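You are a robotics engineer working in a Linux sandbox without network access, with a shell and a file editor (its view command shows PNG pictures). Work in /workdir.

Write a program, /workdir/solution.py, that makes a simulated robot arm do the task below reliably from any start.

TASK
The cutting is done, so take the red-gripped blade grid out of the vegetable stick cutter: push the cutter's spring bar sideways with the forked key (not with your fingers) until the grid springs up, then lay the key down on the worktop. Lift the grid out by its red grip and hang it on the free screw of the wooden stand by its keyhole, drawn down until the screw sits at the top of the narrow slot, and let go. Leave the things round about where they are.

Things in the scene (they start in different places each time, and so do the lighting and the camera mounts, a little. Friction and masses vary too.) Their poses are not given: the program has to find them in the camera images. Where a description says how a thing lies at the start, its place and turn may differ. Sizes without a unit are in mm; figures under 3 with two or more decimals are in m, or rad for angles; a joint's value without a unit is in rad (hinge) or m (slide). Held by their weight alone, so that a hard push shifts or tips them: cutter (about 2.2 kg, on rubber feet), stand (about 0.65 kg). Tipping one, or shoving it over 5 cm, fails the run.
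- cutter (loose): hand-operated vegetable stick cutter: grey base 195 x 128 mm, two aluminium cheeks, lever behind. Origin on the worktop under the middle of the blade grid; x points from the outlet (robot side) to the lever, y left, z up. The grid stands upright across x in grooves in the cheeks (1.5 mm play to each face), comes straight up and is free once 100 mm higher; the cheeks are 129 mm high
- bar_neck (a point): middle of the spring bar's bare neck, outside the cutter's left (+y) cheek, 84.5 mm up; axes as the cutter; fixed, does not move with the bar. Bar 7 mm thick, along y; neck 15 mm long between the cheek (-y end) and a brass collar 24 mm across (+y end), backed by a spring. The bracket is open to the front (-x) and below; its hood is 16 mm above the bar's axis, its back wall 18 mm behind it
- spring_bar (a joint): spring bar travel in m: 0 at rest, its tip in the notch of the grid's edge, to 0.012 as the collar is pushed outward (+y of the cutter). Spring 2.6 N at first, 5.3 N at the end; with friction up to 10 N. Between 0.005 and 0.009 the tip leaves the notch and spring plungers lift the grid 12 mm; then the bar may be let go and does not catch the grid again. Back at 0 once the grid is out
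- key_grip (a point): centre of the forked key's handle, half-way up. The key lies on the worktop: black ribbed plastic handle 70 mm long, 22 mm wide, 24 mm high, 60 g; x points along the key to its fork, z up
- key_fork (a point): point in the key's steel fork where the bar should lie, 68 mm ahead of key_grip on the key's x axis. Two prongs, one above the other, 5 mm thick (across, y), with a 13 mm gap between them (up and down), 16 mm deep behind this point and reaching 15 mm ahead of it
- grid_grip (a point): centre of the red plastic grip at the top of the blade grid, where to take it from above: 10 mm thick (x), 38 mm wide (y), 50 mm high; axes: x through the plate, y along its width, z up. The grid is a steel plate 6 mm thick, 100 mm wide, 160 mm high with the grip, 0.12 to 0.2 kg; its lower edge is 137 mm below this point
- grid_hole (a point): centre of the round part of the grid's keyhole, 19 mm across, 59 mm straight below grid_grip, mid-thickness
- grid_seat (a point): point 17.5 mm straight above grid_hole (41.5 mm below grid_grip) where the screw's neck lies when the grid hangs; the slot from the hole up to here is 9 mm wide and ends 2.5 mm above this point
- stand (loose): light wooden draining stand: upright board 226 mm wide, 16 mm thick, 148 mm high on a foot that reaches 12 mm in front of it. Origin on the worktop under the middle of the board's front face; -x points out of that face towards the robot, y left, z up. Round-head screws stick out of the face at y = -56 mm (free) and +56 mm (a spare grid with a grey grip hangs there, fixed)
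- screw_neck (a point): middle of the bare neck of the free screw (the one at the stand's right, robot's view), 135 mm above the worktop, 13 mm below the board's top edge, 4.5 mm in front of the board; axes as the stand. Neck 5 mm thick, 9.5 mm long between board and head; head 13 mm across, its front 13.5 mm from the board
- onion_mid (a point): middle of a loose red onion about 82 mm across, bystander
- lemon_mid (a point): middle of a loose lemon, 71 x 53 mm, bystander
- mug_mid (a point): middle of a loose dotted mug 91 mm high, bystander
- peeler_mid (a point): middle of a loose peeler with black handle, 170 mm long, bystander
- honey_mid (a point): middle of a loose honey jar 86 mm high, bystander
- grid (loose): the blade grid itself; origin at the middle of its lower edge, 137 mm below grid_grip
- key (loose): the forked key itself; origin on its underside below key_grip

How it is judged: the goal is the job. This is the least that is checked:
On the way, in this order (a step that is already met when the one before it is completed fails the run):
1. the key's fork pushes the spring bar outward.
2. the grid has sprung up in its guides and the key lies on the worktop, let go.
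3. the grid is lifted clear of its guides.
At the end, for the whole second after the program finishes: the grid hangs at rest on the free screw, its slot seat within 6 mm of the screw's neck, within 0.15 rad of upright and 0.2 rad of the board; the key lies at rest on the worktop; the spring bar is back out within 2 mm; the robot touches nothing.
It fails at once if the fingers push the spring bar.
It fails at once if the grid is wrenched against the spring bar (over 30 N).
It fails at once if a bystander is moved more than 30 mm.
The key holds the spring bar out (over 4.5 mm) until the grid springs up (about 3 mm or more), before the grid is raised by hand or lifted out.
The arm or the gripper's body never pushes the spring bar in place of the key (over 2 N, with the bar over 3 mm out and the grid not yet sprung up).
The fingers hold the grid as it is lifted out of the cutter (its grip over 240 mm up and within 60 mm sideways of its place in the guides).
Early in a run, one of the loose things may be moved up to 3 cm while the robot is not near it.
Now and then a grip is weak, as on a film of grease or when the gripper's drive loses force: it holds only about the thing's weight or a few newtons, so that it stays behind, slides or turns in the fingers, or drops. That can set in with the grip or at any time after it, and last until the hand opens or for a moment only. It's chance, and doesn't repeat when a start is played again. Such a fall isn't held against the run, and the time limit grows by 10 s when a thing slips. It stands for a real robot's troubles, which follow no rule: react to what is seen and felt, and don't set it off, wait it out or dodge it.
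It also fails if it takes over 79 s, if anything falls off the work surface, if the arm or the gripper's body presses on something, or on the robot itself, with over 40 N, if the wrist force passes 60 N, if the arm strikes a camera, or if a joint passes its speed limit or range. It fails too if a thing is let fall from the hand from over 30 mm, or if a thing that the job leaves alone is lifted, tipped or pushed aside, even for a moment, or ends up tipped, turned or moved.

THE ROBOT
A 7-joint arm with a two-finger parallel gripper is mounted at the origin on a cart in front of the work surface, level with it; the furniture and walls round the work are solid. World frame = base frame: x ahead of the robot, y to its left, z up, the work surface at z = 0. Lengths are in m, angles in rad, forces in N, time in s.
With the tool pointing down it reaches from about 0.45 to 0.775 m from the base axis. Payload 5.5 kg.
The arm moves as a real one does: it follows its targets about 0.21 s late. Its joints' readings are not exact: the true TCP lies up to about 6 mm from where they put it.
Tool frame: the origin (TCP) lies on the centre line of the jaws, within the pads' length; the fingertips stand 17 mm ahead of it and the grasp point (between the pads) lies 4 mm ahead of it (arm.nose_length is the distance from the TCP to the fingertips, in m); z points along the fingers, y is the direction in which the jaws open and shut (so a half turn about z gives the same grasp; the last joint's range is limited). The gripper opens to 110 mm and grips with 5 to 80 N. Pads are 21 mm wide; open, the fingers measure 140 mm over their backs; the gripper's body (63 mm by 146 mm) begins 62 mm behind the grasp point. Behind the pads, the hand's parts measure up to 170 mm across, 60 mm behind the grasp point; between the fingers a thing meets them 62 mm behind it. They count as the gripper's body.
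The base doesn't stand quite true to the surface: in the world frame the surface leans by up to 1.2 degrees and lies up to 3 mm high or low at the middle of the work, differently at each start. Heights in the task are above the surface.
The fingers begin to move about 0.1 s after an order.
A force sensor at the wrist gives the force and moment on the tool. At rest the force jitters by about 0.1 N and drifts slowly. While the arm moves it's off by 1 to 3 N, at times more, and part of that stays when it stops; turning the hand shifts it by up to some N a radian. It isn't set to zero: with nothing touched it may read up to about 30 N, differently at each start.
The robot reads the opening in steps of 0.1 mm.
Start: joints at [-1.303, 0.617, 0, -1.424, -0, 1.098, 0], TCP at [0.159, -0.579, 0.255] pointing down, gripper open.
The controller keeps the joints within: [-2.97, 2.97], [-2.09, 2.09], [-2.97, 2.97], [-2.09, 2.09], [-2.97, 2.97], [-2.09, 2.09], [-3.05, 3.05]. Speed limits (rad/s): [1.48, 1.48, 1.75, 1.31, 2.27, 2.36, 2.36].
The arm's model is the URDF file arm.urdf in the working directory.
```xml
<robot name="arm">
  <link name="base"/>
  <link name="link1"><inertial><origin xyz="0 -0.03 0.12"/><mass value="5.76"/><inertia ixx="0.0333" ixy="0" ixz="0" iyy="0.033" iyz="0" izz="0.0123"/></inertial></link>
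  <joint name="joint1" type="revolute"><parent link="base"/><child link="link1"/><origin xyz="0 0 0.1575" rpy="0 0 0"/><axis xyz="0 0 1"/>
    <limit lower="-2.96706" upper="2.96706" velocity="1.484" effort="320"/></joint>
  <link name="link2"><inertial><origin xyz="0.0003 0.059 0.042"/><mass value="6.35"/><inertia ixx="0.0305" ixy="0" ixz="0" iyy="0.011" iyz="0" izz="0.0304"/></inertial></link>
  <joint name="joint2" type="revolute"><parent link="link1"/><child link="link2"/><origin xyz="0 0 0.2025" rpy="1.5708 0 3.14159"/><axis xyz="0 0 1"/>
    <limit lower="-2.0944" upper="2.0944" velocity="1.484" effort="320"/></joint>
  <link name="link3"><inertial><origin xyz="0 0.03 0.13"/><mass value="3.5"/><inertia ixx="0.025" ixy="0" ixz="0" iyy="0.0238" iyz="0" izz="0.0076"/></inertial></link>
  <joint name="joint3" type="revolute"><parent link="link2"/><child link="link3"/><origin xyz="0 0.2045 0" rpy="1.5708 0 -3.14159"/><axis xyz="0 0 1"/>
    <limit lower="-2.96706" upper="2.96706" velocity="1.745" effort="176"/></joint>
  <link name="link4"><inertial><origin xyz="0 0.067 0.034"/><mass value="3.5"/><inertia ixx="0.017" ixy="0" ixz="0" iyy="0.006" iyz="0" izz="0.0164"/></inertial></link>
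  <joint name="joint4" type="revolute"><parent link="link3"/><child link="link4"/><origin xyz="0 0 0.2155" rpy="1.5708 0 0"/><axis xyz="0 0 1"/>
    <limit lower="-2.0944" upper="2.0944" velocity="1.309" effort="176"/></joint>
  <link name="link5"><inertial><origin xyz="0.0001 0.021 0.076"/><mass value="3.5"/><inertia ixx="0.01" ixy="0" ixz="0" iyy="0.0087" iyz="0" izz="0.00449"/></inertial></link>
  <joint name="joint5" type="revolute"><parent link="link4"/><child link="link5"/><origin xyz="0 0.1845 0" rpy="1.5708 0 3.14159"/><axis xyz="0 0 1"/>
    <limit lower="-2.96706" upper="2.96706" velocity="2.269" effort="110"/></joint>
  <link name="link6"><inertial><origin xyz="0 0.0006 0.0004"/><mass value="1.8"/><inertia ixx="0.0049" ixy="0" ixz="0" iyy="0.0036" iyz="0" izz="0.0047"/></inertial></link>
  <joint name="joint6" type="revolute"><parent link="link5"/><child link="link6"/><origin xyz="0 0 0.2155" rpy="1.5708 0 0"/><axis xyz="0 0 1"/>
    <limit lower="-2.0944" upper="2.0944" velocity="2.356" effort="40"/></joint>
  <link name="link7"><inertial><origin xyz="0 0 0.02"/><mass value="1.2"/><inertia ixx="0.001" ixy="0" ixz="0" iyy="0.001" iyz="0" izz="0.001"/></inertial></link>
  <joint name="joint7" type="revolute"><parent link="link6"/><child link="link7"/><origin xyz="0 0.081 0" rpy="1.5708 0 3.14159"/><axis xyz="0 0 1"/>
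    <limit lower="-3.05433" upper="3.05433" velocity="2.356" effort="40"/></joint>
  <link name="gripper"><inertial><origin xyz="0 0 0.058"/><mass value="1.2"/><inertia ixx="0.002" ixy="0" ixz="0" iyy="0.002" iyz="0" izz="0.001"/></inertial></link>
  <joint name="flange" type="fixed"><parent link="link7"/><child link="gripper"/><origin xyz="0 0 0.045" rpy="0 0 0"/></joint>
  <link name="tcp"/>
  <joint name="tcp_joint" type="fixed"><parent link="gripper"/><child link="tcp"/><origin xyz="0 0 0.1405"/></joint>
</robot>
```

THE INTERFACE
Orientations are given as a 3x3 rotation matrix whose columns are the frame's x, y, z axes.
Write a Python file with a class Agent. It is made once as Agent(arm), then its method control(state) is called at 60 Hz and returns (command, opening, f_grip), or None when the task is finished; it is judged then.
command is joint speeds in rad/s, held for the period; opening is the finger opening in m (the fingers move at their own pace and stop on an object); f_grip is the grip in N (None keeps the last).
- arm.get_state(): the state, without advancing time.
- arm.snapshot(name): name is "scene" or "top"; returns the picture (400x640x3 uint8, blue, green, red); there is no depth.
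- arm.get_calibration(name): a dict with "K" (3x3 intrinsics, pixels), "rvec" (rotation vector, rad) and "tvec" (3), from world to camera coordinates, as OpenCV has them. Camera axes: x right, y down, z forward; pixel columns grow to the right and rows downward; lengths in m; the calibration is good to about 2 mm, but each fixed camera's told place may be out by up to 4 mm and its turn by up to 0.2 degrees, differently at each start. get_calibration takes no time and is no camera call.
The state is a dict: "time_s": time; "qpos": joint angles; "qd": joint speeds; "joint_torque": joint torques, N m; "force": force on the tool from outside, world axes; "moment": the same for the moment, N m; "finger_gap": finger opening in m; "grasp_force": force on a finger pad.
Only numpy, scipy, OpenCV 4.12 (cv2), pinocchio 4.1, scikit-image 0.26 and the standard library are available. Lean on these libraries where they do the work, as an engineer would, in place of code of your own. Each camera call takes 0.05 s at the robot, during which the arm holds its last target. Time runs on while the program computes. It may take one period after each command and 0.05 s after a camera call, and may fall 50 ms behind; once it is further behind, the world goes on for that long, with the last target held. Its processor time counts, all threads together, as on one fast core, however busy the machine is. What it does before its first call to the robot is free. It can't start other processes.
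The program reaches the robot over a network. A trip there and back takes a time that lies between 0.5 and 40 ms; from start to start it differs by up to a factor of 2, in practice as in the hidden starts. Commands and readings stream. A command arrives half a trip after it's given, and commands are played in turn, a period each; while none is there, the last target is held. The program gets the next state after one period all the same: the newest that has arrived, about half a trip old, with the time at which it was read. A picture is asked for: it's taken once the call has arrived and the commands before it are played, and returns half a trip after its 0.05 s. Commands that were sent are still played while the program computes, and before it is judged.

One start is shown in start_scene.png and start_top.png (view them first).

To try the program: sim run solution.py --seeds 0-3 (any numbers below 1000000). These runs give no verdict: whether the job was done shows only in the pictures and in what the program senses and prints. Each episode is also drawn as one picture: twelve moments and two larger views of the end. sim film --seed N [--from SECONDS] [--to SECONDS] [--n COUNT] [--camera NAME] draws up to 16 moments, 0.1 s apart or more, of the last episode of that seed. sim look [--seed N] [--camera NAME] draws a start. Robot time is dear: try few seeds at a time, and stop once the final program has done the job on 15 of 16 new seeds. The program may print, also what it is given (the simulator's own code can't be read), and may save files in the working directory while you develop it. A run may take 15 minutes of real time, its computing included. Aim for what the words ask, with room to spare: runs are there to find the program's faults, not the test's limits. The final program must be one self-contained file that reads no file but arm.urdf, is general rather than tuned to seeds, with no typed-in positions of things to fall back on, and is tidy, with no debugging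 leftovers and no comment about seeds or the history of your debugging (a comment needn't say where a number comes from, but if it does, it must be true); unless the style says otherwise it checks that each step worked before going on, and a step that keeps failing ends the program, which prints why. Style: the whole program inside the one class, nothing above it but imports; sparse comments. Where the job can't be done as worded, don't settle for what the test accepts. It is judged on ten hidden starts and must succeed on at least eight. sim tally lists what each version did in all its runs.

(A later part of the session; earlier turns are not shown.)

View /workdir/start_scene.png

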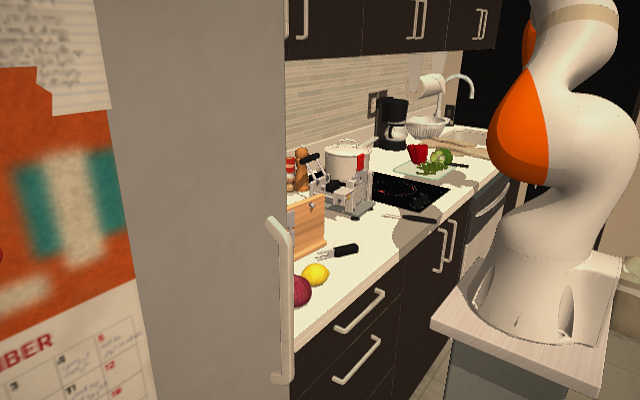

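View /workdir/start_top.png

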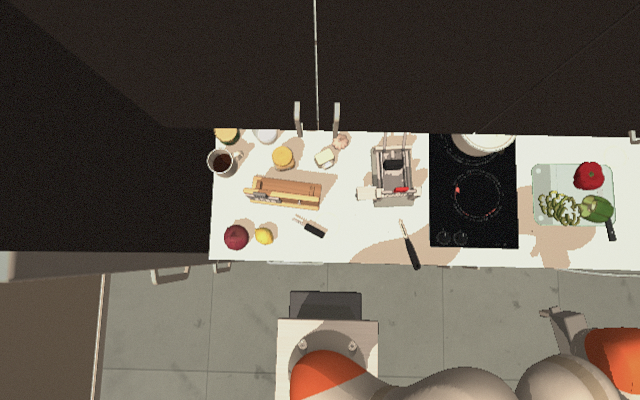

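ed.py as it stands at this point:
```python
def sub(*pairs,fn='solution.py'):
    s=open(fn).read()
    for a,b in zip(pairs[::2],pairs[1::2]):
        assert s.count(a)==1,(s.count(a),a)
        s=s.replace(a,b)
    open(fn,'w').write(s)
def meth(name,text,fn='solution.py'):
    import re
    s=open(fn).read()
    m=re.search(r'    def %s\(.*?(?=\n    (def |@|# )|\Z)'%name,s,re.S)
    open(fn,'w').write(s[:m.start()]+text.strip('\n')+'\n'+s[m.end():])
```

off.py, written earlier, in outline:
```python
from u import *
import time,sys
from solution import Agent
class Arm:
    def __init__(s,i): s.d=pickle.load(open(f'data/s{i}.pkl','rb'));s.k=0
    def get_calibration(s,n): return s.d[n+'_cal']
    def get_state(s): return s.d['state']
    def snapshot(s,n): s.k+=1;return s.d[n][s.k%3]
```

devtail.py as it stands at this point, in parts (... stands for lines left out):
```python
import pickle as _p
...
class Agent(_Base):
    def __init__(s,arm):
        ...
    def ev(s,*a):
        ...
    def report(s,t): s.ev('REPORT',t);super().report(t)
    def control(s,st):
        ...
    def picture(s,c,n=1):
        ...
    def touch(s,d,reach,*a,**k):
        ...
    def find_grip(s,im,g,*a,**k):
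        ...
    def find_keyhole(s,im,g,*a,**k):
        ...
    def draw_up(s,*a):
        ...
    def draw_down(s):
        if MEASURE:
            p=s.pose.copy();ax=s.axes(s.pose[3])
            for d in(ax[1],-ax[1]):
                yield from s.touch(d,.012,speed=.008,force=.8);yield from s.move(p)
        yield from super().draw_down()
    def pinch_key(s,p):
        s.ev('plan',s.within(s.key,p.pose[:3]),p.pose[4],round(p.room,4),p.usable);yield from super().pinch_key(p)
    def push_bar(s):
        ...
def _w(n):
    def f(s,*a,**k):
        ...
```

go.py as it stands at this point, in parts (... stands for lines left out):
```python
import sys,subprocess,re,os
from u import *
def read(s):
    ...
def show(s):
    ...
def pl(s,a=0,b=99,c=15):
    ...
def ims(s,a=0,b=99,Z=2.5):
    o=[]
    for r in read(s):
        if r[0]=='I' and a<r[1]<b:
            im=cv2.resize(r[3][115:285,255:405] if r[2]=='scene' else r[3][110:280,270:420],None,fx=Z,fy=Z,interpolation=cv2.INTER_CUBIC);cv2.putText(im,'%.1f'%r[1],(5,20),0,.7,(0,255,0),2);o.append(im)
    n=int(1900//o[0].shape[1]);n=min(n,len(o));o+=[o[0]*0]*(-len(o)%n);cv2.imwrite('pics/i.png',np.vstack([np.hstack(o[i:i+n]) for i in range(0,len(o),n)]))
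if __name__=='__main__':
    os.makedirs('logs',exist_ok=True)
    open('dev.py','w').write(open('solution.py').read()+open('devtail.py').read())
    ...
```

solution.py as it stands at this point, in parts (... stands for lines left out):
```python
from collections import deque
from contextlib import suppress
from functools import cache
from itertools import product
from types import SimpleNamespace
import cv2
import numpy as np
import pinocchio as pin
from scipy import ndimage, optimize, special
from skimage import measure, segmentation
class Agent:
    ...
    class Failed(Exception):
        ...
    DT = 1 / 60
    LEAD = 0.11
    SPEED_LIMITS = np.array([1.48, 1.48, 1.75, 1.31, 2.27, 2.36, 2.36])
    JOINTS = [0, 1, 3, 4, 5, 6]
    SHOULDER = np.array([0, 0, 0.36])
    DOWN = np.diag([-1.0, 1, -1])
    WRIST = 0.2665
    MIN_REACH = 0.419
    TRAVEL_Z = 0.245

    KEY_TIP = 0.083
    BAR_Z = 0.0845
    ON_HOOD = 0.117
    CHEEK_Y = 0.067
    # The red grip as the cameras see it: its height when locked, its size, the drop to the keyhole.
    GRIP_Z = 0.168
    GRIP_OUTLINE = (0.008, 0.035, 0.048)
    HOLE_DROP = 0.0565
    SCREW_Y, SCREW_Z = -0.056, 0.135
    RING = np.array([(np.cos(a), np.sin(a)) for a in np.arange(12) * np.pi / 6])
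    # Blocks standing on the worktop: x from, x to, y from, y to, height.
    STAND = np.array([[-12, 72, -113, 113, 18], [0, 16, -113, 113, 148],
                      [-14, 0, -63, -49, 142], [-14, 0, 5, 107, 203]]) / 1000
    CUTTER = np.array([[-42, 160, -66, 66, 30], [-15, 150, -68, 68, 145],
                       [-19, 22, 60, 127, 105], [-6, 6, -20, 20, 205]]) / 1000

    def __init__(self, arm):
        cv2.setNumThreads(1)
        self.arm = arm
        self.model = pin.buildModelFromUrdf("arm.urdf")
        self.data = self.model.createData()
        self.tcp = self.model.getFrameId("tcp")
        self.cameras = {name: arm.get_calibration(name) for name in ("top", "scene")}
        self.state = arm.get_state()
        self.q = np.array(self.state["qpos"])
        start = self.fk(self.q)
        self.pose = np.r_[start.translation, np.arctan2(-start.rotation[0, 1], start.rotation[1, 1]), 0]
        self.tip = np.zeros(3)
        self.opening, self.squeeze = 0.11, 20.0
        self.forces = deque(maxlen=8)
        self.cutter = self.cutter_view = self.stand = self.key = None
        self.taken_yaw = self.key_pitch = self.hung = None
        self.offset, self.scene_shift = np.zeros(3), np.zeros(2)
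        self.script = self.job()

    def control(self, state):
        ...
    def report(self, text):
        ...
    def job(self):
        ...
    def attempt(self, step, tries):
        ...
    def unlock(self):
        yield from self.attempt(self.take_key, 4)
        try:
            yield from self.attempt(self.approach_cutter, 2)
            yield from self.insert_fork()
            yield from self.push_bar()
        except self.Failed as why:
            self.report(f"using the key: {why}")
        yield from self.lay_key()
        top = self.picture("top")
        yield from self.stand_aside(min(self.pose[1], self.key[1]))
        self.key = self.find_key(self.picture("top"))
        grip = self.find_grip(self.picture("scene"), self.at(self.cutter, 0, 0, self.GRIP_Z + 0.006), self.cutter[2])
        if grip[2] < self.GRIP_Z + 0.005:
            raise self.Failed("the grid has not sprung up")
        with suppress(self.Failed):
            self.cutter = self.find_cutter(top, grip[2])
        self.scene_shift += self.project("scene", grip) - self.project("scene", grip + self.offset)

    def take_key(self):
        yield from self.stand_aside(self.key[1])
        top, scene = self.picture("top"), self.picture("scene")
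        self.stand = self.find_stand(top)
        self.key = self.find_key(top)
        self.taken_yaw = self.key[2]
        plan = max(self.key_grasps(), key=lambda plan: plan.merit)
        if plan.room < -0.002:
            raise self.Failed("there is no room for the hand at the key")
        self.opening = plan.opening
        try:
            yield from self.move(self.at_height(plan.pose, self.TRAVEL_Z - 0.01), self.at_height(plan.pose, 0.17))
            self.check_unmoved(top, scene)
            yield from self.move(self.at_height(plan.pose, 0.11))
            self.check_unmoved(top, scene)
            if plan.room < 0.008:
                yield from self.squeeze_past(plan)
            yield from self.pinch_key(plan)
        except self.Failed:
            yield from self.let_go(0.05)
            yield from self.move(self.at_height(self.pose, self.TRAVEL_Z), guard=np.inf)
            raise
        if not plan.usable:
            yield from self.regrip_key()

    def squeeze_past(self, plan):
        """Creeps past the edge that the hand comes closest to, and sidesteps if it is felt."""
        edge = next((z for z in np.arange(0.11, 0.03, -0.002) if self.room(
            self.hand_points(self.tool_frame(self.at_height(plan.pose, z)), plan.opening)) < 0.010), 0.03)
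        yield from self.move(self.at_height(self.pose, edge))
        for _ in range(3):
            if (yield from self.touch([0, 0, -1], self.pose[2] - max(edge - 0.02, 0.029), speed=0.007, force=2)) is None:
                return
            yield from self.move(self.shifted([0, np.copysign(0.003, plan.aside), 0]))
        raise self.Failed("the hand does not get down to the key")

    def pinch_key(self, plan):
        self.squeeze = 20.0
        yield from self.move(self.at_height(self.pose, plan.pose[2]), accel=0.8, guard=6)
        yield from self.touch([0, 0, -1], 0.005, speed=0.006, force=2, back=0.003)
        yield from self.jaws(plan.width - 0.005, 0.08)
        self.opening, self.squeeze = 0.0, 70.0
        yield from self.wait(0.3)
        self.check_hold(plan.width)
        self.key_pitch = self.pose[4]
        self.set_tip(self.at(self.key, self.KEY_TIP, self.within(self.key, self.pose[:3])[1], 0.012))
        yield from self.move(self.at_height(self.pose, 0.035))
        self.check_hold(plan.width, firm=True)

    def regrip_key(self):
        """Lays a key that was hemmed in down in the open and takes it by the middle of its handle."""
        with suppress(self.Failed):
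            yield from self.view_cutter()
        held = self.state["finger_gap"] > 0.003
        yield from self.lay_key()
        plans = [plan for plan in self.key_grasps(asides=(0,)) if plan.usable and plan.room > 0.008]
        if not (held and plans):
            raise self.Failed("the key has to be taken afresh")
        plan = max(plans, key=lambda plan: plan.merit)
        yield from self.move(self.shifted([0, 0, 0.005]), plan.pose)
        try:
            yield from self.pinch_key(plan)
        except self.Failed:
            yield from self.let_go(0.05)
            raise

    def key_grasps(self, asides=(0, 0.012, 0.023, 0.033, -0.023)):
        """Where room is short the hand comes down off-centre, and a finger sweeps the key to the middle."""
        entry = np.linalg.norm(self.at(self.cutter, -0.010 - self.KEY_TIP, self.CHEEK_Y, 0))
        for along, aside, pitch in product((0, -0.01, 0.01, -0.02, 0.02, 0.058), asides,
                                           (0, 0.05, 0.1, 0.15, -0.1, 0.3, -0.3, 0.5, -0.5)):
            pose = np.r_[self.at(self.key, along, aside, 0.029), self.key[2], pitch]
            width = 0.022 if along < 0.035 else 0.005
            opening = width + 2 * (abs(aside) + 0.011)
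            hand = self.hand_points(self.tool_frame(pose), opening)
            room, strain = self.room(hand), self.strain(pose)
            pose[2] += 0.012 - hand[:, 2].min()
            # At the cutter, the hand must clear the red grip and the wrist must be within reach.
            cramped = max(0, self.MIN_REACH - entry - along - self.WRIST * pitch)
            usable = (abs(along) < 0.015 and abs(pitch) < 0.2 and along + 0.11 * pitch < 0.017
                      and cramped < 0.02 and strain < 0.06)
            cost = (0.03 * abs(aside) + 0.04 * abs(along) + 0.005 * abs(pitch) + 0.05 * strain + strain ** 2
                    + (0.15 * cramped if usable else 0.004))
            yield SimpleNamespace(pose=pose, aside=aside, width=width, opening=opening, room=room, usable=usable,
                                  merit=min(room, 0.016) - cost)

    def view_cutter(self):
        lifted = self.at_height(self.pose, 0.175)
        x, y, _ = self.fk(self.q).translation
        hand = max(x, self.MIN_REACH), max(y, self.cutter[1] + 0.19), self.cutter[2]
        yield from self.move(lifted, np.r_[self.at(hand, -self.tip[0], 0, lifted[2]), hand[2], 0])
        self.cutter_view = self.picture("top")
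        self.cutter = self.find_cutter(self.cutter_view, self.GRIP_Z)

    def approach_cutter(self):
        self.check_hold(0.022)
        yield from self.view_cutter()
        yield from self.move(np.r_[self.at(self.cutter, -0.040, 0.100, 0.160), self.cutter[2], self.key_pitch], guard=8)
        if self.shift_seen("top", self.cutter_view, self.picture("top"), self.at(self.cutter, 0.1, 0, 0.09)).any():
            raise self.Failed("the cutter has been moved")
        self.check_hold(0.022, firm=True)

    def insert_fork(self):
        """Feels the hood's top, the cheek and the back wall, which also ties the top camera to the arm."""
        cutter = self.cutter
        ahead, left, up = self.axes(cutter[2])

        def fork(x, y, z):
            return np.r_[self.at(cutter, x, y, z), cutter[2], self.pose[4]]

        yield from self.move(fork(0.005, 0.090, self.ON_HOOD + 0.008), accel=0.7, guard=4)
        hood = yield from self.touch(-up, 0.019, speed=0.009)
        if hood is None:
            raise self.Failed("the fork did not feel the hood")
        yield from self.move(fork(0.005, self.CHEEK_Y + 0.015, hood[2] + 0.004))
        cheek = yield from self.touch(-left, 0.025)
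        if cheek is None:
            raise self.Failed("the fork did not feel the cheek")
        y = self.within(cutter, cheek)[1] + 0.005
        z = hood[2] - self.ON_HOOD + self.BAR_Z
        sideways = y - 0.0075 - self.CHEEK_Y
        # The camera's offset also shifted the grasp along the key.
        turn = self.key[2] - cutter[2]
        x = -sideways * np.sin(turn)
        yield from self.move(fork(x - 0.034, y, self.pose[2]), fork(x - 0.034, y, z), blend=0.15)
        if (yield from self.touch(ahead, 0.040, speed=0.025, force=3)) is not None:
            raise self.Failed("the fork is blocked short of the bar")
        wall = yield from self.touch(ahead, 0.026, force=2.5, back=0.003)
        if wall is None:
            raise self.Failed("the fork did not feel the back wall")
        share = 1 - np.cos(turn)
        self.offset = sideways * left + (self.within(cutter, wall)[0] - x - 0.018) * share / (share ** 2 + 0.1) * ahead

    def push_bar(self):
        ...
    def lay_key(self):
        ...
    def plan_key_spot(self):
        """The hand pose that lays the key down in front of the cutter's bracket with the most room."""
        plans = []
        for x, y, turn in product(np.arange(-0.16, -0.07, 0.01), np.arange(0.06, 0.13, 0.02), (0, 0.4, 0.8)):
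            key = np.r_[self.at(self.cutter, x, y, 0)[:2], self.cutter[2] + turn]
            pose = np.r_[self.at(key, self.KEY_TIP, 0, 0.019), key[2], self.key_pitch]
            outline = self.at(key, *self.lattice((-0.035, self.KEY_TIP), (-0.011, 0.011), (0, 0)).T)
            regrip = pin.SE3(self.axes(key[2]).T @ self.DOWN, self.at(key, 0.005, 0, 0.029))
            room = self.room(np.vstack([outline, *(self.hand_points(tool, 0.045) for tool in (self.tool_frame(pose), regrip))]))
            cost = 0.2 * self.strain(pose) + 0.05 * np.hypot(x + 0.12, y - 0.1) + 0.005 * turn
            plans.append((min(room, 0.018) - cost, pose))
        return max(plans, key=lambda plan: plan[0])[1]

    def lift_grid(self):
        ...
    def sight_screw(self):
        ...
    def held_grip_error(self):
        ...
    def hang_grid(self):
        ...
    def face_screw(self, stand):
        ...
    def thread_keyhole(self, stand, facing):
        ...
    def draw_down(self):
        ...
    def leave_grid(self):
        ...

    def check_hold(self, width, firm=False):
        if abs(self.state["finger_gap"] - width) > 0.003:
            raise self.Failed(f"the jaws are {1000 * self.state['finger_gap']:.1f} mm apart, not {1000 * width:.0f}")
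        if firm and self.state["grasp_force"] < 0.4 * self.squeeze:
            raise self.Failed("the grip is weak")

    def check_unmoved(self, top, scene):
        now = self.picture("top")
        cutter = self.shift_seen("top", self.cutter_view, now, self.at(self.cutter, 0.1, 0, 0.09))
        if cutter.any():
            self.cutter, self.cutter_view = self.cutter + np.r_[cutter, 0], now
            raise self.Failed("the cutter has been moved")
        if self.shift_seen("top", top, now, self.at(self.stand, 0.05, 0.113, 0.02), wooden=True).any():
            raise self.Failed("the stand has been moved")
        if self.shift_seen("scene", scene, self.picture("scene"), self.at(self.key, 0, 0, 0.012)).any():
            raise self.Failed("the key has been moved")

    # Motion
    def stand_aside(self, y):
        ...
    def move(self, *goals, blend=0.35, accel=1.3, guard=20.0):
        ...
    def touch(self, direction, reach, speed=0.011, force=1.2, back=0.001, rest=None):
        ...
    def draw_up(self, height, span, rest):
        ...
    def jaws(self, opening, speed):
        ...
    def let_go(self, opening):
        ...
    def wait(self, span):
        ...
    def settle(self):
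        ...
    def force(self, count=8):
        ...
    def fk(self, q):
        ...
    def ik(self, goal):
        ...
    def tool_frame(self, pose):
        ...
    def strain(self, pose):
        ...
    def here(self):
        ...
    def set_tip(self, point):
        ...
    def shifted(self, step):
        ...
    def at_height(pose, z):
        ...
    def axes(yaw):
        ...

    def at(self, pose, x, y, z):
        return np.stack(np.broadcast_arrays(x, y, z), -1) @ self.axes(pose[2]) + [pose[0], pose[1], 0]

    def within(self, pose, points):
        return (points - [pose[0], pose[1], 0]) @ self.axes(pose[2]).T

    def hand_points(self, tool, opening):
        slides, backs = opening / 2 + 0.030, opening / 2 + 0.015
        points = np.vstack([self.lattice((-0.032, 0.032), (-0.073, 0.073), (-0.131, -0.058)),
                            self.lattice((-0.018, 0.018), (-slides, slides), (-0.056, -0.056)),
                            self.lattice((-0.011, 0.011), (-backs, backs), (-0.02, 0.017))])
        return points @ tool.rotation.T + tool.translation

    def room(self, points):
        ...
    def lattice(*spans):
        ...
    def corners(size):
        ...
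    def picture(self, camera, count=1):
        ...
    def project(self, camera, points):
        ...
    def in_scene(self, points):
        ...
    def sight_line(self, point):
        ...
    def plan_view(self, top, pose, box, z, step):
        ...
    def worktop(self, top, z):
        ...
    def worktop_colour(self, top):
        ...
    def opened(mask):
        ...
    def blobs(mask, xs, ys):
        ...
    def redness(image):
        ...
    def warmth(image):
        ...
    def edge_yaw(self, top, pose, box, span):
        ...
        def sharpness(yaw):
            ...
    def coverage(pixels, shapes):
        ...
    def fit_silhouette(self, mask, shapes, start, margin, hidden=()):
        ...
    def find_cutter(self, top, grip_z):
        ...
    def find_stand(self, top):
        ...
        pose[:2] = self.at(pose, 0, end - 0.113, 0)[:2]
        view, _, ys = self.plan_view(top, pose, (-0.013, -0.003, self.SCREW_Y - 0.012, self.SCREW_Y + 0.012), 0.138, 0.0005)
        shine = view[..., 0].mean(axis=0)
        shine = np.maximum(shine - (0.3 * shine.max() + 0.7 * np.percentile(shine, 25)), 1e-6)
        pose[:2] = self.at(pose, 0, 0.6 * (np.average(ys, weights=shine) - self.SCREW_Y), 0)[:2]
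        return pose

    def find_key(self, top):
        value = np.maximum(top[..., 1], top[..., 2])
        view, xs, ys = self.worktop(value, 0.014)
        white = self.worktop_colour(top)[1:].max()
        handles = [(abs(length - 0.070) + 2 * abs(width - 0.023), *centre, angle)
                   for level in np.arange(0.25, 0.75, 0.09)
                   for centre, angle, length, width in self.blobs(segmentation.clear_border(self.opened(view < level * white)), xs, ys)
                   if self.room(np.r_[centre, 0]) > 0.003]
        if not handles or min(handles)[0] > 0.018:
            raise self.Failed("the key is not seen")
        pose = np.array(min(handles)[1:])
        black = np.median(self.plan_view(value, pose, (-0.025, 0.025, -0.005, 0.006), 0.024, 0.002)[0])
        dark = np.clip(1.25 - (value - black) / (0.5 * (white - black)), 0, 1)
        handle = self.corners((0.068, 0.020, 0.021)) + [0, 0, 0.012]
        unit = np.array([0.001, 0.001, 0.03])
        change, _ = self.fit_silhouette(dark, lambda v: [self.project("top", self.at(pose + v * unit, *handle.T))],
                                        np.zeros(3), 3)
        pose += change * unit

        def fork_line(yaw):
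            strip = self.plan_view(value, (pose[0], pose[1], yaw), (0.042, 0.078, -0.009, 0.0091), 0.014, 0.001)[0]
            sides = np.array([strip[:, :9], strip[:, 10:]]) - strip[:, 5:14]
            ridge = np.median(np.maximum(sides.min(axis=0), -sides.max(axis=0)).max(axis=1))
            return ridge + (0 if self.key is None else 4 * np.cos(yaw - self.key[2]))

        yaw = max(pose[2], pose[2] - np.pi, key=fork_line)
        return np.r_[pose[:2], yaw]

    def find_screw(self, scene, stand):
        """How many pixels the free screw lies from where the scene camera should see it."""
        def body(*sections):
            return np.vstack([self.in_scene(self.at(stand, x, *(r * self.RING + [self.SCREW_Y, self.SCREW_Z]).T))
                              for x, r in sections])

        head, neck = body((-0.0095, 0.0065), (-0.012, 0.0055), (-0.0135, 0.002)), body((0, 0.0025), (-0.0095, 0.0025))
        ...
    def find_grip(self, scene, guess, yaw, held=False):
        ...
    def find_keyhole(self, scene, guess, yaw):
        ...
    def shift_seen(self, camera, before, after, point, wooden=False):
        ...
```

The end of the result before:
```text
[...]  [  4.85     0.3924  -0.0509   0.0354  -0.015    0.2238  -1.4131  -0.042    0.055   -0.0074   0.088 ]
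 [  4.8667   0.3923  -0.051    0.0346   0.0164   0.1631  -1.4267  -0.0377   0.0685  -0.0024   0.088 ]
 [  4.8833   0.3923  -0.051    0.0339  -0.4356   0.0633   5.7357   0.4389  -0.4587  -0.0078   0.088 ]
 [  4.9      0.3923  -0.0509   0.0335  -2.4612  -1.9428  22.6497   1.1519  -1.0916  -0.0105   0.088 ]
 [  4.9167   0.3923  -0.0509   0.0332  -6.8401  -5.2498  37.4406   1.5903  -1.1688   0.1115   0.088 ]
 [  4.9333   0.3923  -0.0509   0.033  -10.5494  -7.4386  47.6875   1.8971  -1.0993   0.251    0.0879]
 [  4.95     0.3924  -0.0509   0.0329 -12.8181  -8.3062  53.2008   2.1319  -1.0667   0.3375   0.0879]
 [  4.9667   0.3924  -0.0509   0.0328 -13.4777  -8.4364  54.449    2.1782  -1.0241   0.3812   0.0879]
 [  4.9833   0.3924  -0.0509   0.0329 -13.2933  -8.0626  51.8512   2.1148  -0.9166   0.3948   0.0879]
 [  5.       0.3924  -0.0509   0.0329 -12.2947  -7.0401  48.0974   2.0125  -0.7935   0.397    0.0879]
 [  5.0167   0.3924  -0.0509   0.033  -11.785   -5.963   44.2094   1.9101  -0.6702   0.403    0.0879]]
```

```bash
cd /workdir; python3 - <<'E'
from ed import *
meth('find_key','''
    def find_key(self, top):
        white = self.worktop_colour(top)[1:].max()
        value = np.maximum(top[..., 1], top[..., 2])
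        colours, xs, ys = self.worktop(top, 0.014)
        view = np.where(np.abs(colours[..., 2] - colours[..., 1]) < 25, colours[..., 1:].max(axis=2), white)

        def fork_line(pose):
            strip = self.plan_view(value, pose, (0.042, 0.078, -0.009, 0.0091), 0.014, 0.001)[0]
            sides = np.array([strip[:, :9], strip[:, 10:]]) - strip[:, 5:14]
            return np.median(np.maximum(sides.min(axis=0), -sides.max(axis=0)).max(axis=1))

        handles = []
        for level in np.arange(0.25, 0.75, 0.09):
            for centre, angle, length, width in self.blobs(segmentation.clear_border(self.opened(view < level * white)), xs, ys):
                misfit = abs(length - 0.070) + 2 * abs(width - 0.023)
                if misfit < 0.018 and self.room(np.r_[centre, 0]) > 0.003:
                    handles += [(misfit - 0.015 * np.tanh(fork_line((*centre, yaw)) / 20), *centre, yaw)
                                for yaw in (angle, angle - np.pi)]
        if not handles:
            raise self.Failed("the key is not seen")
        pose = np.array(min(handles)[1:])
        black = np.median(self.plan_view(value, pose, (-0.025, 0.025, -0.005, 0.006), 0.024, 0.002)[0])
        dark = np.clip(1.25 - (value - black) / (0.4 * (white - black)), 0, 1)
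        handle = self.corners((0.068, 0.020, 0.021)) + [0, 0, 0.012]
        unit = np.array([0.001, 0.001, 0.03])
        change, _ = self.fit_silhouette(dark, lambda v: [self.project("top", self.at(pose + v * unit, *handle.T))],
                                        np.zeros(3), 3)
        return pose + change * unit
''')
sub('MIN_REACH = 0.419','MIN_REACH = 0.416','merit=min(room, 0.016) - cost)','merit=min(room, 0.016) + 3 * min(room, 0.008) - cost)','+ strain ** 2','+ 0.4 * strain ** 2')
E
cat > mc.py <<'E'
from off import *
rng=np.random.default_rng(0);out=[]
for i in range(16):
    a=Agent(Arm(i));top=a.picture('top');a.cutter=a.find_cutter(top,.168);a.stand=a.find_stand(top);a.key=a.find_key(top);base=[a.key,a.stand,a.cutter];print(i,a.key,end=' ')
    for k in range(14):
        b=[x.copy() for x in base];t=rng.uniform(0,6.28)
        if k: b[rng.integers(3)][:2]+=rng.uniform(.018,.03)*np.array([np.cos(t),np.sin(t)])
        a.key,a.stand,a.cutter=b;p=max(a.key_grasps(),key=lambda p:p.merit)
        out.append([i,p.room,p.usable,*a.within(a.key,p.pose[:3]),p.pose[4],a.strain(p.pose),a.room(a.at(a.key,np.array([-.035,0,.083]),0,0))])
o=np.array(out);print();print(np.percentile(o[:,1],[2,5,10,20,30,50]),o[:,2].mean());print(o[o[:,1]<.006]);print(o[o[:,7]>.1])
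E
python3 mc.py
```

```text
0 [ 0.4508 -0.0527  0.8135] 1 [0.4291 0.0728 1.2698] 2 [0.4448 0.0623 1.4644] 3 [ 0.467  -0.028   1.6342] 4 [0.4243 0.0074 1.1749] 5 [0.4477 0.0255 1.3855] 6 [ 0.4211 -0.0437  1.0865] 7 [ 0.4534 -0.029   1.3504] 8 [ 0.4574 -0.0915  1.1973] 9 [0.4209 0.0629 1.6687] 10 [0.4626 0.0447 1.5426] 11 [ 0.4554 -0.0606  1.2339] 12 [ 0.4402 -0.0601  0.9345] 13 [ 0.4407 -0.0013  1.1399] 14 [0.4544 0.0024 1.2793] 15 [ 0.4135 -0.0809  0.8748] 
[-0.0027 -0.0003  0.0056  0.0113  0.0157  0.0185] 0.7723214285714286
[[ 2.      0.0014  0.     -0.02   -0.      0.0322 -0.5     0.      0.0277]
 [ 2.      0.0014  0.     -0.02    0.      0.0322 -0.5     0.      0.027 ]
 [ 2.     -0.0012  0.      0.058   0.012   0.0315 -0.3     0.      0.0299]
 [ 2.     -0.0012  0.     -0.02   -0.      0.03    0.1     0.      0.0232]
 [ 2.     -0.002   0.     -0.02   -0.      0.0315 -0.3     0.      0.0257]
 [ 2.      0.0046  1.     -0.01    0.033   0.0304 -0.1     0.0069  0.0456]
 [ 2.     -0.0011  0.      0.058   0.012   0.03   -0.1     0.      0.0297]
 [ 5.      0.0059  0.     -0.02   -0.      0.0322 -0.5     0.      0.0364]
 [ 6.      0.0042  0.     -0.02    0.033   0.0449 -0.5     0.1794  0.0318]
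 [ 6.     -0.0006  0.      0.058   0.      0.0295  0.05    0.      0.0102]
 [ 6.      0.0055  0.      0.058   0.033   0.0295  0.05    0.      0.0325]
 [ 8.     -0.0015  1.     -0.01    0.033   0.03   -0.1     0.      0.0276]
 [ 8.     -0.005   0.     -0.01    0.023   0.0322 -0.5     0.      0.0264]
 [ 8.      0.0009  0.      0.01    0.033   0.0322 -0.5     0.      0.033 ]
 [ 8.      0.0055  0.     -0.01    0.033   0.0322 -0.5     0.      0.0383]
 [10.      0.0047  0.     -0.02    0.033   0.0315 -0.3     0.      0.0419]
 [10.     -0.0018  0.      0.058   0.012   0.0315 -0.3     0.      0.0303]
 [10.      0.0038  0.      0.01    0.033   0.0322  0.5     0.      0.0419]
 [10.      0.0031  0.     -0.02    0.033   0.03   -0.1     0.      0.0429]
 [10.     -0.006   1.      0.      0.      0.029   0.      0.      0.0215]
 [12.     -0.0104  1.     -0.01    0.033   0.0305  0.15    0.      0.0194]
 [12.      0.0023  0.     -0.02    0.023   0.029   0.      0.      0.0327]
 [12.     -0.0033  0.     -0.02    0.033   0.0305  0.15    0.      0.0247]
 [12.     -0.0077  1.     -0.01    0.033   0.0295  0.05    0.      0.0222]]
[[ 6.      0.0042  0.     -0.02    0.033   0.0449 -0.5     0.1794  0.0318]
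 [ 6.      0.0084  0.     -0.02    0.033   0.0444 -0.5     0.1705  0.0249]]
```

```bash
cd /workdir; cp solution.py v_regrip.py; python3 - <<'E'
from ed import *
s=open('solution.py').read()
a=s.index('    def take_key');b=s.index('    def insert_fork')
s=s[:a]+'''    def take_key(self):
        try:
            views = yield from self.view_key()
            if self.plan_grasp(self.key).room < 0.009:
                yield from self.slide_key(views)
                views = yield from self.view_key()
            plan = self.plan_grasp(self.key)
            if plan.room < 0.005:
                raise self.Failed("there is no room for the hand at the key")
            self.opening, self.squeeze = plan.opening, 20.0
            yield from self.come_down(plan.pose, views)
            yield from self.touch([0, 0, -1], 0.005, speed=0.006, force=2, back=0.003)
            yield from self.jaws(0.016, 0.08)
            self.opening, self.squeeze = 0.0, 70.0
            yield from self.wait(0.3)
            self.check_hold(0.022)
            self.set_tip(self.at(self.key, self.KEY_TIP, self.within(self.key, self.pose[:3])[1], 0.012))
            yield from self.move(self.at_height(self.pose, 0.035))
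            self.check_hold(0.022, firm=True)
        except self.Failed:
            yield from self.let_go(0.044 if 0.003 < self.state["finger_gap"] else 0)
            raise

    def view_key(self):
        yield from self.stand_aside(self.key[1])
        top, scene = self.picture("top"), self.picture("scene")
        self.stand = self.find_stand(top)
        self.key = self.find_key(top)
        return top, scene

    def come_down(self, pose, views):
        yield from self.move(self.at_height(pose, self.TRAVEL_Z - 0.01), self.at_height(pose, 0.175))
        self.check_unmoved(*views)
        yield from self.move(self.at_height(pose, 0.11), guard=8)
        self.check_unmoved(*views)
        yield from self.move(pose, accel=0.8, guard=6)

    def slide_key(self, views):
        """Presses the shut fingertips on a key that is hemmed in and draws it into the open."""
        press, way = self.plan_slide()
        self.opening = 0.0
        yield from self.come_down(press, views)
        yield from self.wait(0.15)
        rest = self.force()
        if (yield from self.touch([0, 0, -1], 0.018, speed=0.006, force=2, back=0, rest=rest)) is None:
            raise self.Failed("the fingertips did not feel the key")
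        for u in np.linspace(-0.15, 1, int((0.5 + np.linalg.norm(way) / 0.016) / self.DT)):
            self.pose[2] += 0.00007 * ((self.force(2) - rest)[2] - 9) * self.DT
            self.pose[:2] = press[:2] + max(u, 0) * way
            yield
        yield from self.move(self.shifted([0, 0, 0.01]), guard=np.inf)
        self.key[:2] += way

    def plan_slide(self):
        def room(press, key):
            return min(self.room(self.hand_points(self.tool_frame(press), 0)), self.room(self.key_points(key)))

        presses = [(np.r_[self.at(self.key, along, aside, 0.050), yaw, 0], 0.1 * abs(along) + 0.3 * abs(aside))
                   for along, aside, yaw in product((0, -0.018, 0.018), (0, -0.009, 0.009), (self.stand[2], self.cutter[2]))]
        press = max(presses, key=lambda option: min(room(option[0], self.key), 0.014) - option[1])[0]
        if room(press, self.key) < 0.002:
            raise self.Failed("the hand cannot get at the key")

        def merit(way):
            passage = min(room(press + np.r_[u * way, 0, 0, 0], self.key + np.r_[u * way, 0]) for u in (0.5, 1))
            grasp = self.plan_grasp(self.key + np.r_[way, 0], alongs=(0,), asides=(0, 0.02))
            return grasp.merit + 5 * min(passage, 0.012) - 0.05 * np.linalg.norm(way)

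        return press, max((length * heading for length in (0.025, 0.045, 0.07) for heading in self.RING), key=merit)

    def plan_grasp(self, key, alongs=(0, -0.01, 0.01), asides=(0, 0.012, 0.023, 0.033, -0.023)):
        """Where room is short the hand comes down off-centre, and a finger sweeps the key to the middle."""
        entry = np.linalg.norm(self.at(self.cutter, -0.010 - self.KEY_TIP, self.CHEEK_Y, 0))
        plans = []
        for along, aside, pitch in product(alongs, asides, (0, 0.05, 0.1, 0.15, -0.1)):
            # At the cutter, the hand must clear the red grip and the wrist must be within reach.
            if along + 0.11 * pitch > 0.017:
                continue
            cramped = max(0, self.MIN_REACH - entry - along - self.WRIST * pitch)
            pose, opening = np.r_[self.at(key, along, aside, 0.029), key[2], pitch], 0.044 + 2 * abs(aside)
            hand = self.hand_points(self.tool_frame(pose), opening)
            room, strain = self.room(hand), self.strain(pose)
            pose[2] += 0.012 - hand[:, 2].min()
            cost = (0.03 * abs(aside) + 0.04 * abs(along) + 0.005 * abs(pitch)
                    + strain * (0.05 + strain) + cramped * (0.1 + 10 * cramped))
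            plans.append(SimpleNamespace(pose=pose, opening=opening, room=room, merit=min(room, 0.016) - cost))
        return max(plans, key=lambda plan: plan.merit)

    def approach_cutter(self):
        self.check_hold(0.022)
        lifted = self.at_height(self.pose, 0.175)
        x, y, _ = self.fk(self.q).translation
        hand = max(x, self.MIN_REACH), max(y, self.cutter[1] + 0.19), self.cutter[2]
        yield from self.move(lifted, np.r_[self.at(hand, self.KEY_TIP, 0, lifted[2]), hand[2], lifted[4]])
        self.cutter_view = self.picture("top")
        self.cutter = self.find_cutter(self.cutter_view, self.GRIP_Z)
        yield from self.move(np.r_[self.at(self.cutter, -0.040, 0.100, 0.160), self.cutter[2], lifted[4]], guard=8)
        self.check_cutter(self.picture("top"))
        self.check_hold(0.022, firm=True)

'''+s[b:]
open('solution.py','w').write(s)
sub('self.key = None\n        self.taken_yaw = self.key_pitch = self.hung = None','self.key = self.hung = None','key[2], self.key_pitch]','key[2], self.pose[4]]',
'''            outline = self.at(key, *self.lattice((-0.035, self.KEY_TIP), (-0.011, 0.011), (0, 0)).T)
            regrip = pin.SE3(self.axes(key[2]).T @ self.DOWN, self.at(key, 0.005, 0, 0.029))
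            room = self.room(np.vstack([outline, *(self.hand_points(tool, 0.045) for tool in (self.tool_frame(pose), regrip))]))
''','''            room = self.room(np.vstack([self.key_points(key), self.hand_points(self.tool_frame(pose), 0.045)]))
''','''    def hand_points(''','''    def key_points(self, key):
        return self.at(key, *self.lattice((-0.035, self.KEY_TIP), (-0.011, 0.011), (0, 0)).T)

    def hand_points(''','[0, 16, -113, 113, 148]','[0, 60, -113, 113, 148]','[-6, 6, -20, 20, 205]','[-6, 30, -20, 20, 205]',
'''    def check_unmoved(self, top, scene):
        now = self.picture("top")
        cutter = self.shift_seen("top", self.cutter_view, now, self.at(self.cutter, 0.1, 0, 0.09))
        if cutter.any():
            self.cutter, self.cutter_view = self.cutter + np.r_[cutter, 0], now
            raise self.Failed("the cutter has been moved")
''','''    def check_cutter(self, top):
        shift = self.shift_seen("top", self.cutter_view, top, self.at(self.cutter, 0.1, 0, 0.09))
        if shift.any():
            self.cutter, self.cutter_view = self.cutter + np.r_[shift, 0], top
            raise self.Failed("the cutter has been moved")

    def check_unmoved(self, top, scene):
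        now = self.picture("top")
        self.check_cutter(now)
''','min(self.pose[1], self.key[1]))','min(self.pose[1], self.key[1]))')
sub('''    def pinch_key(s,p):
        s.ev('plan',s.within(s.key,p.pose[:3]),p.pose[4],round(p.room,4),p.usable);yield from super().pinch_key(p)''','''    def come_down(s,p,v):
        s.ev('plan',s.within(s.key,p[:3]),p[3:],round(s.room(s.hand_points(s.tool_frame(p),s.opening)),4),s.strain(p));yield from super().come_down(p,v)''',' shift_seen',' plan_slide',fn='devtail.py')
E
cat > mc.py <<'E'
from off import *
rng=np.random.default_rng(0);out=[]
for i in range(16):
    a=Agent(Arm(i));top=a.picture('top');a.cutter=a.find_cutter(top,.168);a.stand=a.find_stand(top);a.key=a.find_key(top);base=[a.key,a.stand,a.cutter]
    for k in range(14):
        b=[x.copy() for x in base];t=rng.uniform(0,6.28)
        if k: b[rng.integers(3)][:2]+=rng.uniform(.018,.03)*np.array([np.cos(t),np.sin(t)])
        a.key,a.stand,a.cutter=b;p=a.plan_grasp(a.key);r=p.room;w=[0,0];pr=1;t=time.time()
        if r<.009:
            try: press,w=a.plan_slide();pr=a.room(a.hand_points(a.tool_frame(press),0));p=a.plan_grasp(a.key+[*w,0])
            except a.Failed: pr=-1
        out.append([i,k,r,pr,*w,p.room,a.strain(p.pose),time.time()-t])
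o=np.array(out);print((o[:,2]<.009).mean());print(o[(o[:,2]<.009)|(o[:,7]>.05)])
E
python3 mc.py; python3 go.py 3,6,10 v
```

```text
0.26339285714285715
[[ 2.      1.      0.001   0.0055 -0.0225 -0.039   0.0224  0.      0.1532]
 [ 2.      2.     -0.0083  0.0027 -0.039  -0.0225  0.0153  0.      0.1243]
 [ 2.      3.     -0.0124 -1.      0.      0.     -0.0124  0.      0.0052]
 [ 2.      4.     -0.0095  0.0061 -0.039   0.0225  0.0186  0.0126  0.1384]
 [ 2.      5.     -0.0107 -1.      0.      0.     -0.0107  0.      0.0059]
 [ 2.      6.     -0.0143 -1.      0.      0.     -0.0143  0.      0.0049]
 [ 2.      8.      0.0046  0.0128 -0.025   0.      0.0182  0.0034  0.1462]
 [ 2.      9.     -0.0097  0.0059 -0.039   0.0225  0.0187  0.      0.1246]
 [ 2.     11.      0.      0.0034 -0.039  -0.0225  0.0189  0.      0.1524]
 [ 3.      0.      0.0018  0.0201 -0.039   0.0225  0.0208  0.      0.1461]
 [ 3.      2.      0.0018  0.0201 -0.0125  0.0217  0.0174  0.      0.1195]
 [ 3.      3.      0.0018  0.0201 -0.0125  0.0217  0.0174  0.      0.145 ]
 [ 3.      4.     -0.0062  0.0135 -0.025   0.      0.0175  0.      0.1441]
 [ 3.      5.      0.0018  0.0201 -0.039  -0.0225  0.02    0.      0.1458]
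 [ 3.      6.     -0.0107  0.0192 -0.039   0.0225  0.0182  0.      0.1448]
 [ 3.      7.      0.0018  0.0201 -0.0125  0.0217  0.0172  0.      0.1384]
 [ 3.      8.      0.0018  0.0201 -0.0125  0.0217  0.0172  0.      0.1369]
 [ 3.      9.      0.0018  0.0201 -0.0225  0.039   0.0221  0.      0.1438]
 [ 3.     11.      0.007   0.017  -0.0217  0.0125  0.0165  0.      0.1406]
 [ 3.     12.     -0.0122  0.0146 -0.039  -0.0225  0.0196  0.0021  0.1401]
 [ 3.     13.      0.0018  0.0201 -0.0125  0.0217  0.0174  0.      0.1182]
 [ 5.      4.      0.002   0.0175 -0.0217 -0.0125  0.0159  0.0009  0.1039]
 [ 6.      0.      0.002   0.0202  0.      0.045   0.0172  0.      0.1295]
 [ 6.      1.      0.002   0.0202 -0.0125  0.0217  0.0148  0.0125  0.0987]
 [ 6.      2.      0.0067  0.039  -0.     -0.07    0.0184  0.      0.1437]
 [ 6.      3.      0.002   0.0202  0.      0.045   0.0172  0.      0.1553]
 [ 6.      4.      0.002   0.0202  0.      0.045   0.0172  0.      0.146 ]
 [ 6.      6.     -0.016   0.0116 -0.035   0.0606  0.0147  0.0476  0.1422]
 [ 6.      7.      0.002   0.0183 -0.039   0.0225  0.017   0.0373  0.1355]
 [ 6.      9.     -0.0099 -1.      0.      0.     -0.0099  0.      0.0033]
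 [ 6.     10.      0.0072  0.033   0.      0.045   0.0201  0.0244  0.1817]
 [ 6.     11.      0.001   0.0172 -0.0217  0.0125  0.0196  0.0017  0.1246]
 [ 6.     12.      0.0058  0.0166 -0.0125  0.0217  0.0207  0.0125  0.1038]
 [ 6.     13.     -0.0112  0.0146  0.      0.07    0.0228  0.0044  0.0899]
 [ 7.      7.      0.0072  0.0128 -0.0217  0.0125  0.0206  0.      0.0801]
 [ 7.     11.      0.009   0.0145 -0.0217  0.0125  0.0225  0.      0.0793]
 [ 8.      3.     -0.0016  0.0162 -0.025   0.      0.0167  0.      0.0781]
 [ 8.      4.     -0.0118  0.0037 -0.0606 -0.035   0.0199  0.      0.0869]
 [ 8.      7.     -0.0022  0.015  -0.039   0.0225  0.0232  0.      0.1324]
 [ 8.      9.     -0.005   0.0186 -0.039   0.0225  0.0162  0.      0.1355]
 [10.      0.      0.0071  0.0143 -0.0217  0.0125  0.0174  0.      0.1145]
 [10.      1.      0.0019  0.0169 -0.0217 -0.0125  0.0227  0.      0.1174]
 [10.      2.     -0.009   0.0067 -0.039   0.0225  0.0178  0.      0.1141]
 [10.      3.      0.0018  0.0189 -0.039   0.0225  0.0205  0.      0.1105]
 [10.      4.      0.0071  0.0143 -0.0217  0.0125  0.0174  0.      0.1182]
 [10.      5.      0.0019  0.0152 -0.0217  0.0125  0.0171  0.      0.1119]
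 [10.      9.      0.0013  0.0199 -0.025   0.      0.0159  0.      0.1357]
 [10.     10.      0.0071  0.0143 -0.0217  0.0125  0.0174  0.      0.1296]
 [10.     11.      0.0071  0.0143 -0.0217  0.0125  0.0174  0.      0.127 ]
 [10.     13.     -0.0175 -1.      0.      0.     -0.0175  0.      0.0064]
 [12.      0.      0.0062  0.0239 -0.0125  0.0217  0.018   0.0039  0.146 ]
 [12.      4.      0.0062  0.0239 -0.0125  0.0217  0.018   0.0039  0.1488]
 [12.      5.     -0.0104 -1.      0.      0.     -0.0104  0.      0.0067]
 [12.      8.      0.0062  0.0239 -0.0125  0.0217  0.018   0.0039  0.1582]
 [12.      9.      0.0008  0.0152 -0.025   0.      0.0173  0.      0.1489]
 [12.     10.      0.0062  0.0239 -0.0125  0.0217  0.018   0.0039  0.1566]
 [12.     11.     -0.0051  0.0084 -0.039  -0.0225  0.0172  0.      0.155 ]
 [12.     12.      0.0062  0.0239 -0.0125  0.0217  0.018   0.0039  0.1523]
 [12.     13.     -0.0078  0.005  -0.039   0.0225  0.0154  0.0051  0.1549]]
seed 3: ran (50.04 s, 0.06 s of it while the program computed)
  peaks (forces smoothed over 0.04 s; joint_speed as a share of its limit): {'wrist_N': 12.06, 'joint_speed': 0.73}
  printed:
    KEY 359311
    4.1 s: take_key: the key has been moved
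    48.7 s: the grid hangs on the screw
seed 6: ran (61.39 s, 0.23 s of it while the program computed)
  peaks (forces smoothed over 0.04 s; joint_speed as a share of its limit): {'wrist_N': 23.57, 'joint_speed': 0.72}
  printed:
    KEY 070153
    4.8 s: take_key: the key has been moved
    60.0 s: the grid hangs on the screw
seed 10: ran (61.76 s, 0.28 s of it while the program computed)
  peaks (forces smoothed over 0.04 s; joint_speed as a share of its limit): {'wrist_N': 20.75, 'joint_speed': 0.78}
  printed:
    KEY 203142
    4.3 s: take_key: the stand has been moved
    60.4 s: the grid hangs on the screw
seed 3 drawn, picture: /workdir/pics/film_28_3.png
seed 6 drawn, picture: /workdir/pics/film_28_6.png
seed 10 drawn, picture: /workdir/pics/film_28_10.png
3 run
 
seed 3
  0.0 find_cutter [ 0.5324 -0.1681  0.028 ]
  0.0 find_stand [0.5265 0.1182 0.0118]
  0.0 find_key [ 0.467  -0.028   1.6343]
  0.0 grip [3.9 0.1 0.9]
  2.2 find_stand [0.5265 0.1182 0.0126]
  2.2 find_key [ 0.467  -0.0279  1.6343]
  2.2 plan_slide (array([ 0.458 , -0.0285,  0.05  ,  0.0126,  0.    ]), array([-0.039 ,  0.0225]))
  2.2 plan [-0.     0.009  0.05 ] [0.0126 0.    ] 0.0199 0.0
  4.1 REPORT take_key: the key has been moved
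  5.6 find_stand [0.5262 0.1182 0.0112]
  5.6 find_key [ 0.4469 -0.0273  1.6286]
  5.6 plan [0.01   0.033  0.0295] [1.6286 0.05  ] 0.0163 0.0
  10.4 touch [ 0  0 -1] 5.0 None None
  14.8 find_cutter [ 0.5325 -0.1684  0.028 ]
  17.6 touch [-0. -0. -1.] 19.0 5.2 [ 0.535  -0.0783  0.1198]
  19.0 touch [ 0. -1. -0.] 25.0 6.2 [ 0.5354 -0.0925  0.1238]
  21.9 touch [1. 0. 0.] 40.0 None None
  23.7 touch [1. 0. 0.] 26.0 13.1 [ 0.543  -0.0872  0.0872]
  23.7 offset [0.0008 0.0064 0.    ]
  24.5 touch [-0.  1.  0.] 9.0 5.1 [ 0.5398 -0.0822  0.0872]
  25.9 touch [-0.  1.  0.] 12.2 None None
  26.8 plan_key_spot [ 0.4927 -0.0695  0.019   0.028   0.05  ]
  29.8 touch [ 0  0 -1] 13.0 6.9 [ 0.4927 -0.0695  0.0121]
  32.1 find_key [ 0.4155 -0.078   0.0102]
  32.1 grip [-2.7 -0.1  5.1]
  32.1 find_cutter [ 0.5322 -0.1724  0.031 ]
  32.1 find_stand [0.5264 0.1181 0.0128]
  32.1 find_screw [-0.1323 -0.3451]
  34.8 draw_up [0. 0. 0.]
  35.0 draw_up [0. 0. 0.]
  35.0 grip [-1.8 -0.1  0.7]
  36.7 draw_up [ 0.  0. 65.]
  36.7 grip [-0.9 -0.   0.4]
  37.9 draw_up [ 0.  0. 43.]
  37.9 grip [-1.7 -0.1  0.3]
  40.3 grip [-0.3 -0.   0.3]
  42.0 touch [1. 0. 0.] 17.0 7.8 [0.5103 0.0532 0.1911]
  42.0 grip [-0.3 -0.   0.4]
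  42.0 hole [1.  0.  0.5]
  42.0 grip [-0.5 -0.   0.5]
  42.0 grip [-0.6 -0.   0.3]
  44.9 touch [1. 0. 0.] 19.0 16.9 [0.5237 0.069  0.191 ]
  47.5 touch [ 0  0 -1] 24.0 17.2 [0.5233 0.069  0.1738]
  48.7 grip [ 1.3  0.  -0.1]
  48.7 REPORT the grid hangs on the screw
seed 6
  0.0 find_cutter [ 0.5168 -0.1653  0.203 ]
  0.0 find_stand [ 0.519   0.1385 -0.1198]
  0.0 find_key [ 0.4211 -0.0436  1.0867]
  0.0 grip [2.6 0.5 6. ]
  2.1 find_stand [ 0.519   0.1385 -0.1209]
  2.1 find_key [ 0.421  -0.0437  1.0833]
  2.1 plan_slide (array([ 0.421 , -0.0437,  0.05  , -0.1209,  0.    ]), array([0.   , 0.045]))
  2.1 plan [0.   0.   0.05] [-0.1209  0.    ] 0.0202 0.0
  4.8 REPORT take_key: the key has been moved
  6.4 find_stand [ 0.519   0.1385 -0.1191]
  6.4 find_key [ 0.4036 -0.0529  1.0834]
  6.4 plan_slide (array([ 0.4036, -0.0529,  0.05  , -0.1191,  0.    ]), array([0.  , 0.07]))
  6.4 plan [0.   0.   0.05] [-0.1191  0.    ] 0.0343 0.025061189341129258
  10.6 touch [ 0  0 -1] 18.0 3.0 [ 0.4036 -0.0529  0.047 ]
  17.6 find_stand [ 0.5193  0.1385 -0.1198]
  17.6 find_key [0.4036 0.0153 1.0977]
  17.6 plan [0.     0.     0.0296] [1.0977 0.05  ] 0.017 0.0015053274094949999
  22.2 touch [ 0  0 -1] 5.0 None None
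  25.1 find_cutter [ 0.5166 -0.165   0.203 ]
  28.4 touch [-0. -0. -1.] 19.0 8.7 [ 0.5033 -0.0759  0.1163]
  29.8 touch [ 0.2 -1.  -0. ] 25.0 5.8 [ 0.5061 -0.0894  0.1203]
  32.7 touch [1.  0.2 0. ] 40.0 None None
  34.4 touch [1.  0.2 0. ] 26.0 11.4 [ 0.5121 -0.083   0.0838]
  34.4 offset [-0.0023  0.0064  0.    ]
  35.2 touch [-0.2  1.   0. ] 9.0 5.6 [ 0.508  -0.0781  0.0837]
  36.5 touch [-0.2  1.   0. ] 12.2 None None
  37.4 plan_key_spot [ 0.4553 -0.0834  0.019   0.603   0.05  ]
  40.6 touch [ 0  0 -1] 13.0 7.2 [ 0.4553 -0.0834  0.0118]
  42.9 find_key [ 0.3906 -0.1336  0.5996]
  42.9 grip [-0.4 -0.1  5.1]
  42.9 find_cutter [ 0.5173 -0.1683  0.209 ]
  42.9 find_stand [ 0.519   0.1385 -0.1212]
  42.9 find_screw [-0.5935 -3.1347]
  45.7 draw_up [0. 0. 0.]
  46.0 draw_up [0. 0. 0.]
  46.0 grip [-1.6 -0.3 -1.4]
  47.6 draw_up [-0.  -0.1 65. ]
  47.6 grip [-0.6 -0.1 -1.1]
  48.9 draw_up [ 0.  0. 43.]
  48.9 grip [-1.1 -0.2 -1.2]
  51.4 grip [ 0.6 -0.1 -0.8]
  53.3 touch [ 1.  -0.1 -0. ] 17.0 10.9 [0.4927 0.0763 0.1923]
  53.3 grip [-0.2  0.  -0.9]
  53.3 hole [ 0.3 -0.   0.5]
  53.3 grip [-0.3  0.  -0.9]
  53.3 grip [-0.3  0.  -1. ]
  56.2 touch [ 1.  -0.1 -0. ] 19.0 16.6 [0.5075 0.0884 0.1912]
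  58.8 touch [ 0  0 -1] 24.0 17.7 [0.5071 0.0884 0.1735]
  60.0 grip [ 3.5 -0.4 -0.8]
  60.0 REPORT the grid hangs on the screw
seed 10
  0.0 find_cutter [ 0.5473 -0.2049 -0.159 ]
  0.0 find_stand [ 0.5283  0.1229 -0.0691]
  0.0 find_key [0.4626 0.0447 1.5429]
  0.0 grip [-2.1  0.3  2.8]
  2.4 find_stand [ 0.5286  0.123  -0.0718]
  2.4 find_key [0.4627 0.0444 1.5503]
  2.4 plan_slide (array([ 0.4627,  0.0444,  0.05  , -0.0718,  0.    ]), array([-0.0217,  0.0125]))
  2.4 plan [0.   0.   0.05] [-0.0718  0.    ] 0.0142 0.0
  4.3 REPORT take_key: the stand has been moved
  5.8 find_stand [ 0.5143  0.133  -0.0711]
  5.8 find_key [0.4627 0.0444 1.55  ]
  5.8 plan_slide (array([ 0.4537,  0.0446,  0.05  , -0.0711,  0.    ]), array([-0.039 ,  0.0225]))
  5.8 plan [-0.     0.009  0.05 ] [-0.0711  0.    ] 0.0081 0.0
  10.2 touch [ 0  0 -1] 18.0 4.0 [0.4537 0.0446 0.046 ]
  15.7 find_stand [ 0.5142  0.1329 -0.0688]
  15.7 find_key [0.4243 0.0662 1.5759]
  15.7 plan [0.    0.023 0.03 ] [1.5759 0.1   ] 0.0196 0.0
  20.5 touch [ 0  0 -1] 5.0 None None
  24.8 find_cutter [ 0.5472 -0.2048 -0.159 ]
  28.4 touch [-0.  0. -1.] 19.0 11.1 [ 0.5664 -0.1167  0.1139]
  30.1 touch [-0.2 -1.  -0. ] 25.0 9.6 [ 0.5636 -0.1341  0.1179]
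  33.0 touch [ 1.  -0.2 -0. ] 40.0 None None
  34.7 touch [ 1.  -0.2 -0. ] 26.0 11.3 [ 0.5738 -0.1307  0.0814]
  34.7 offset [-0.0001  0.0029  0.    ]
  35.5 touch [0.2 1.  0. ] 9.0 5.6 [ 0.5717 -0.1247  0.0813]
  36.8 touch [0.2 1.  0. ] 12.2 None None
  37.8 plan_key_spot [ 0.5265 -0.1002  0.019  -0.159   0.1   ]
  40.9 touch [ 0  0 -1] 13.0 7.9 [ 0.5265 -0.1002  0.0111]
  43.2 find_key [ 0.4467 -0.0886 -0.1953]
  43.2 grip [-2.7  0.4  5.7]
  43.2 find_cutter [ 0.5467 -0.2082 -0.15  ]
  43.2 find_stand [ 0.5144  0.133  -0.0688]
  43.2 find_screw [ 1.2146 -1.3829]
  45.9 draw_up [0. 0. 0.]
  46.2 draw_up [0. 0. 0.]
  46.2 grip [ 0.9 -0.1 -2.8]
  47.8 draw_up [ 0. -0. 65.]
  47.8 grip [ 0.8 -0.1 -2.4]
  49.1 draw_up [ 0.  0. 43.]
  49.1 grip [ 0.5 -0.1 -2.6]
  51.7 grip [ 3.2 -0.2 -1.2]
  53.7 touch [ 1.  -0.1 -0. ] 17.0 11.4 [0.4916 0.0663 0.1926]
  53.7 grip [ 2.5 -0.2 -0.9]
  53.7 hole [-0.6  0.  -0.7]
  53.7 grip [ 2.4 -0.2 -0.9]
  53.7 grip [ 2.3 -0.2 -1. ]
  56.6 touch [ 1.  -0.1 -0. ] 19.0 16.7 [0.5059 0.0795 0.1927]
  59.2 touch [ 0  0 -1] 24.0 17.6 [0.5055 0.0795 0.1751]
  60.4 grip [ 2.9 -0.2 -0.5]
  60.4 REPORT the grid hangs on the screw
```

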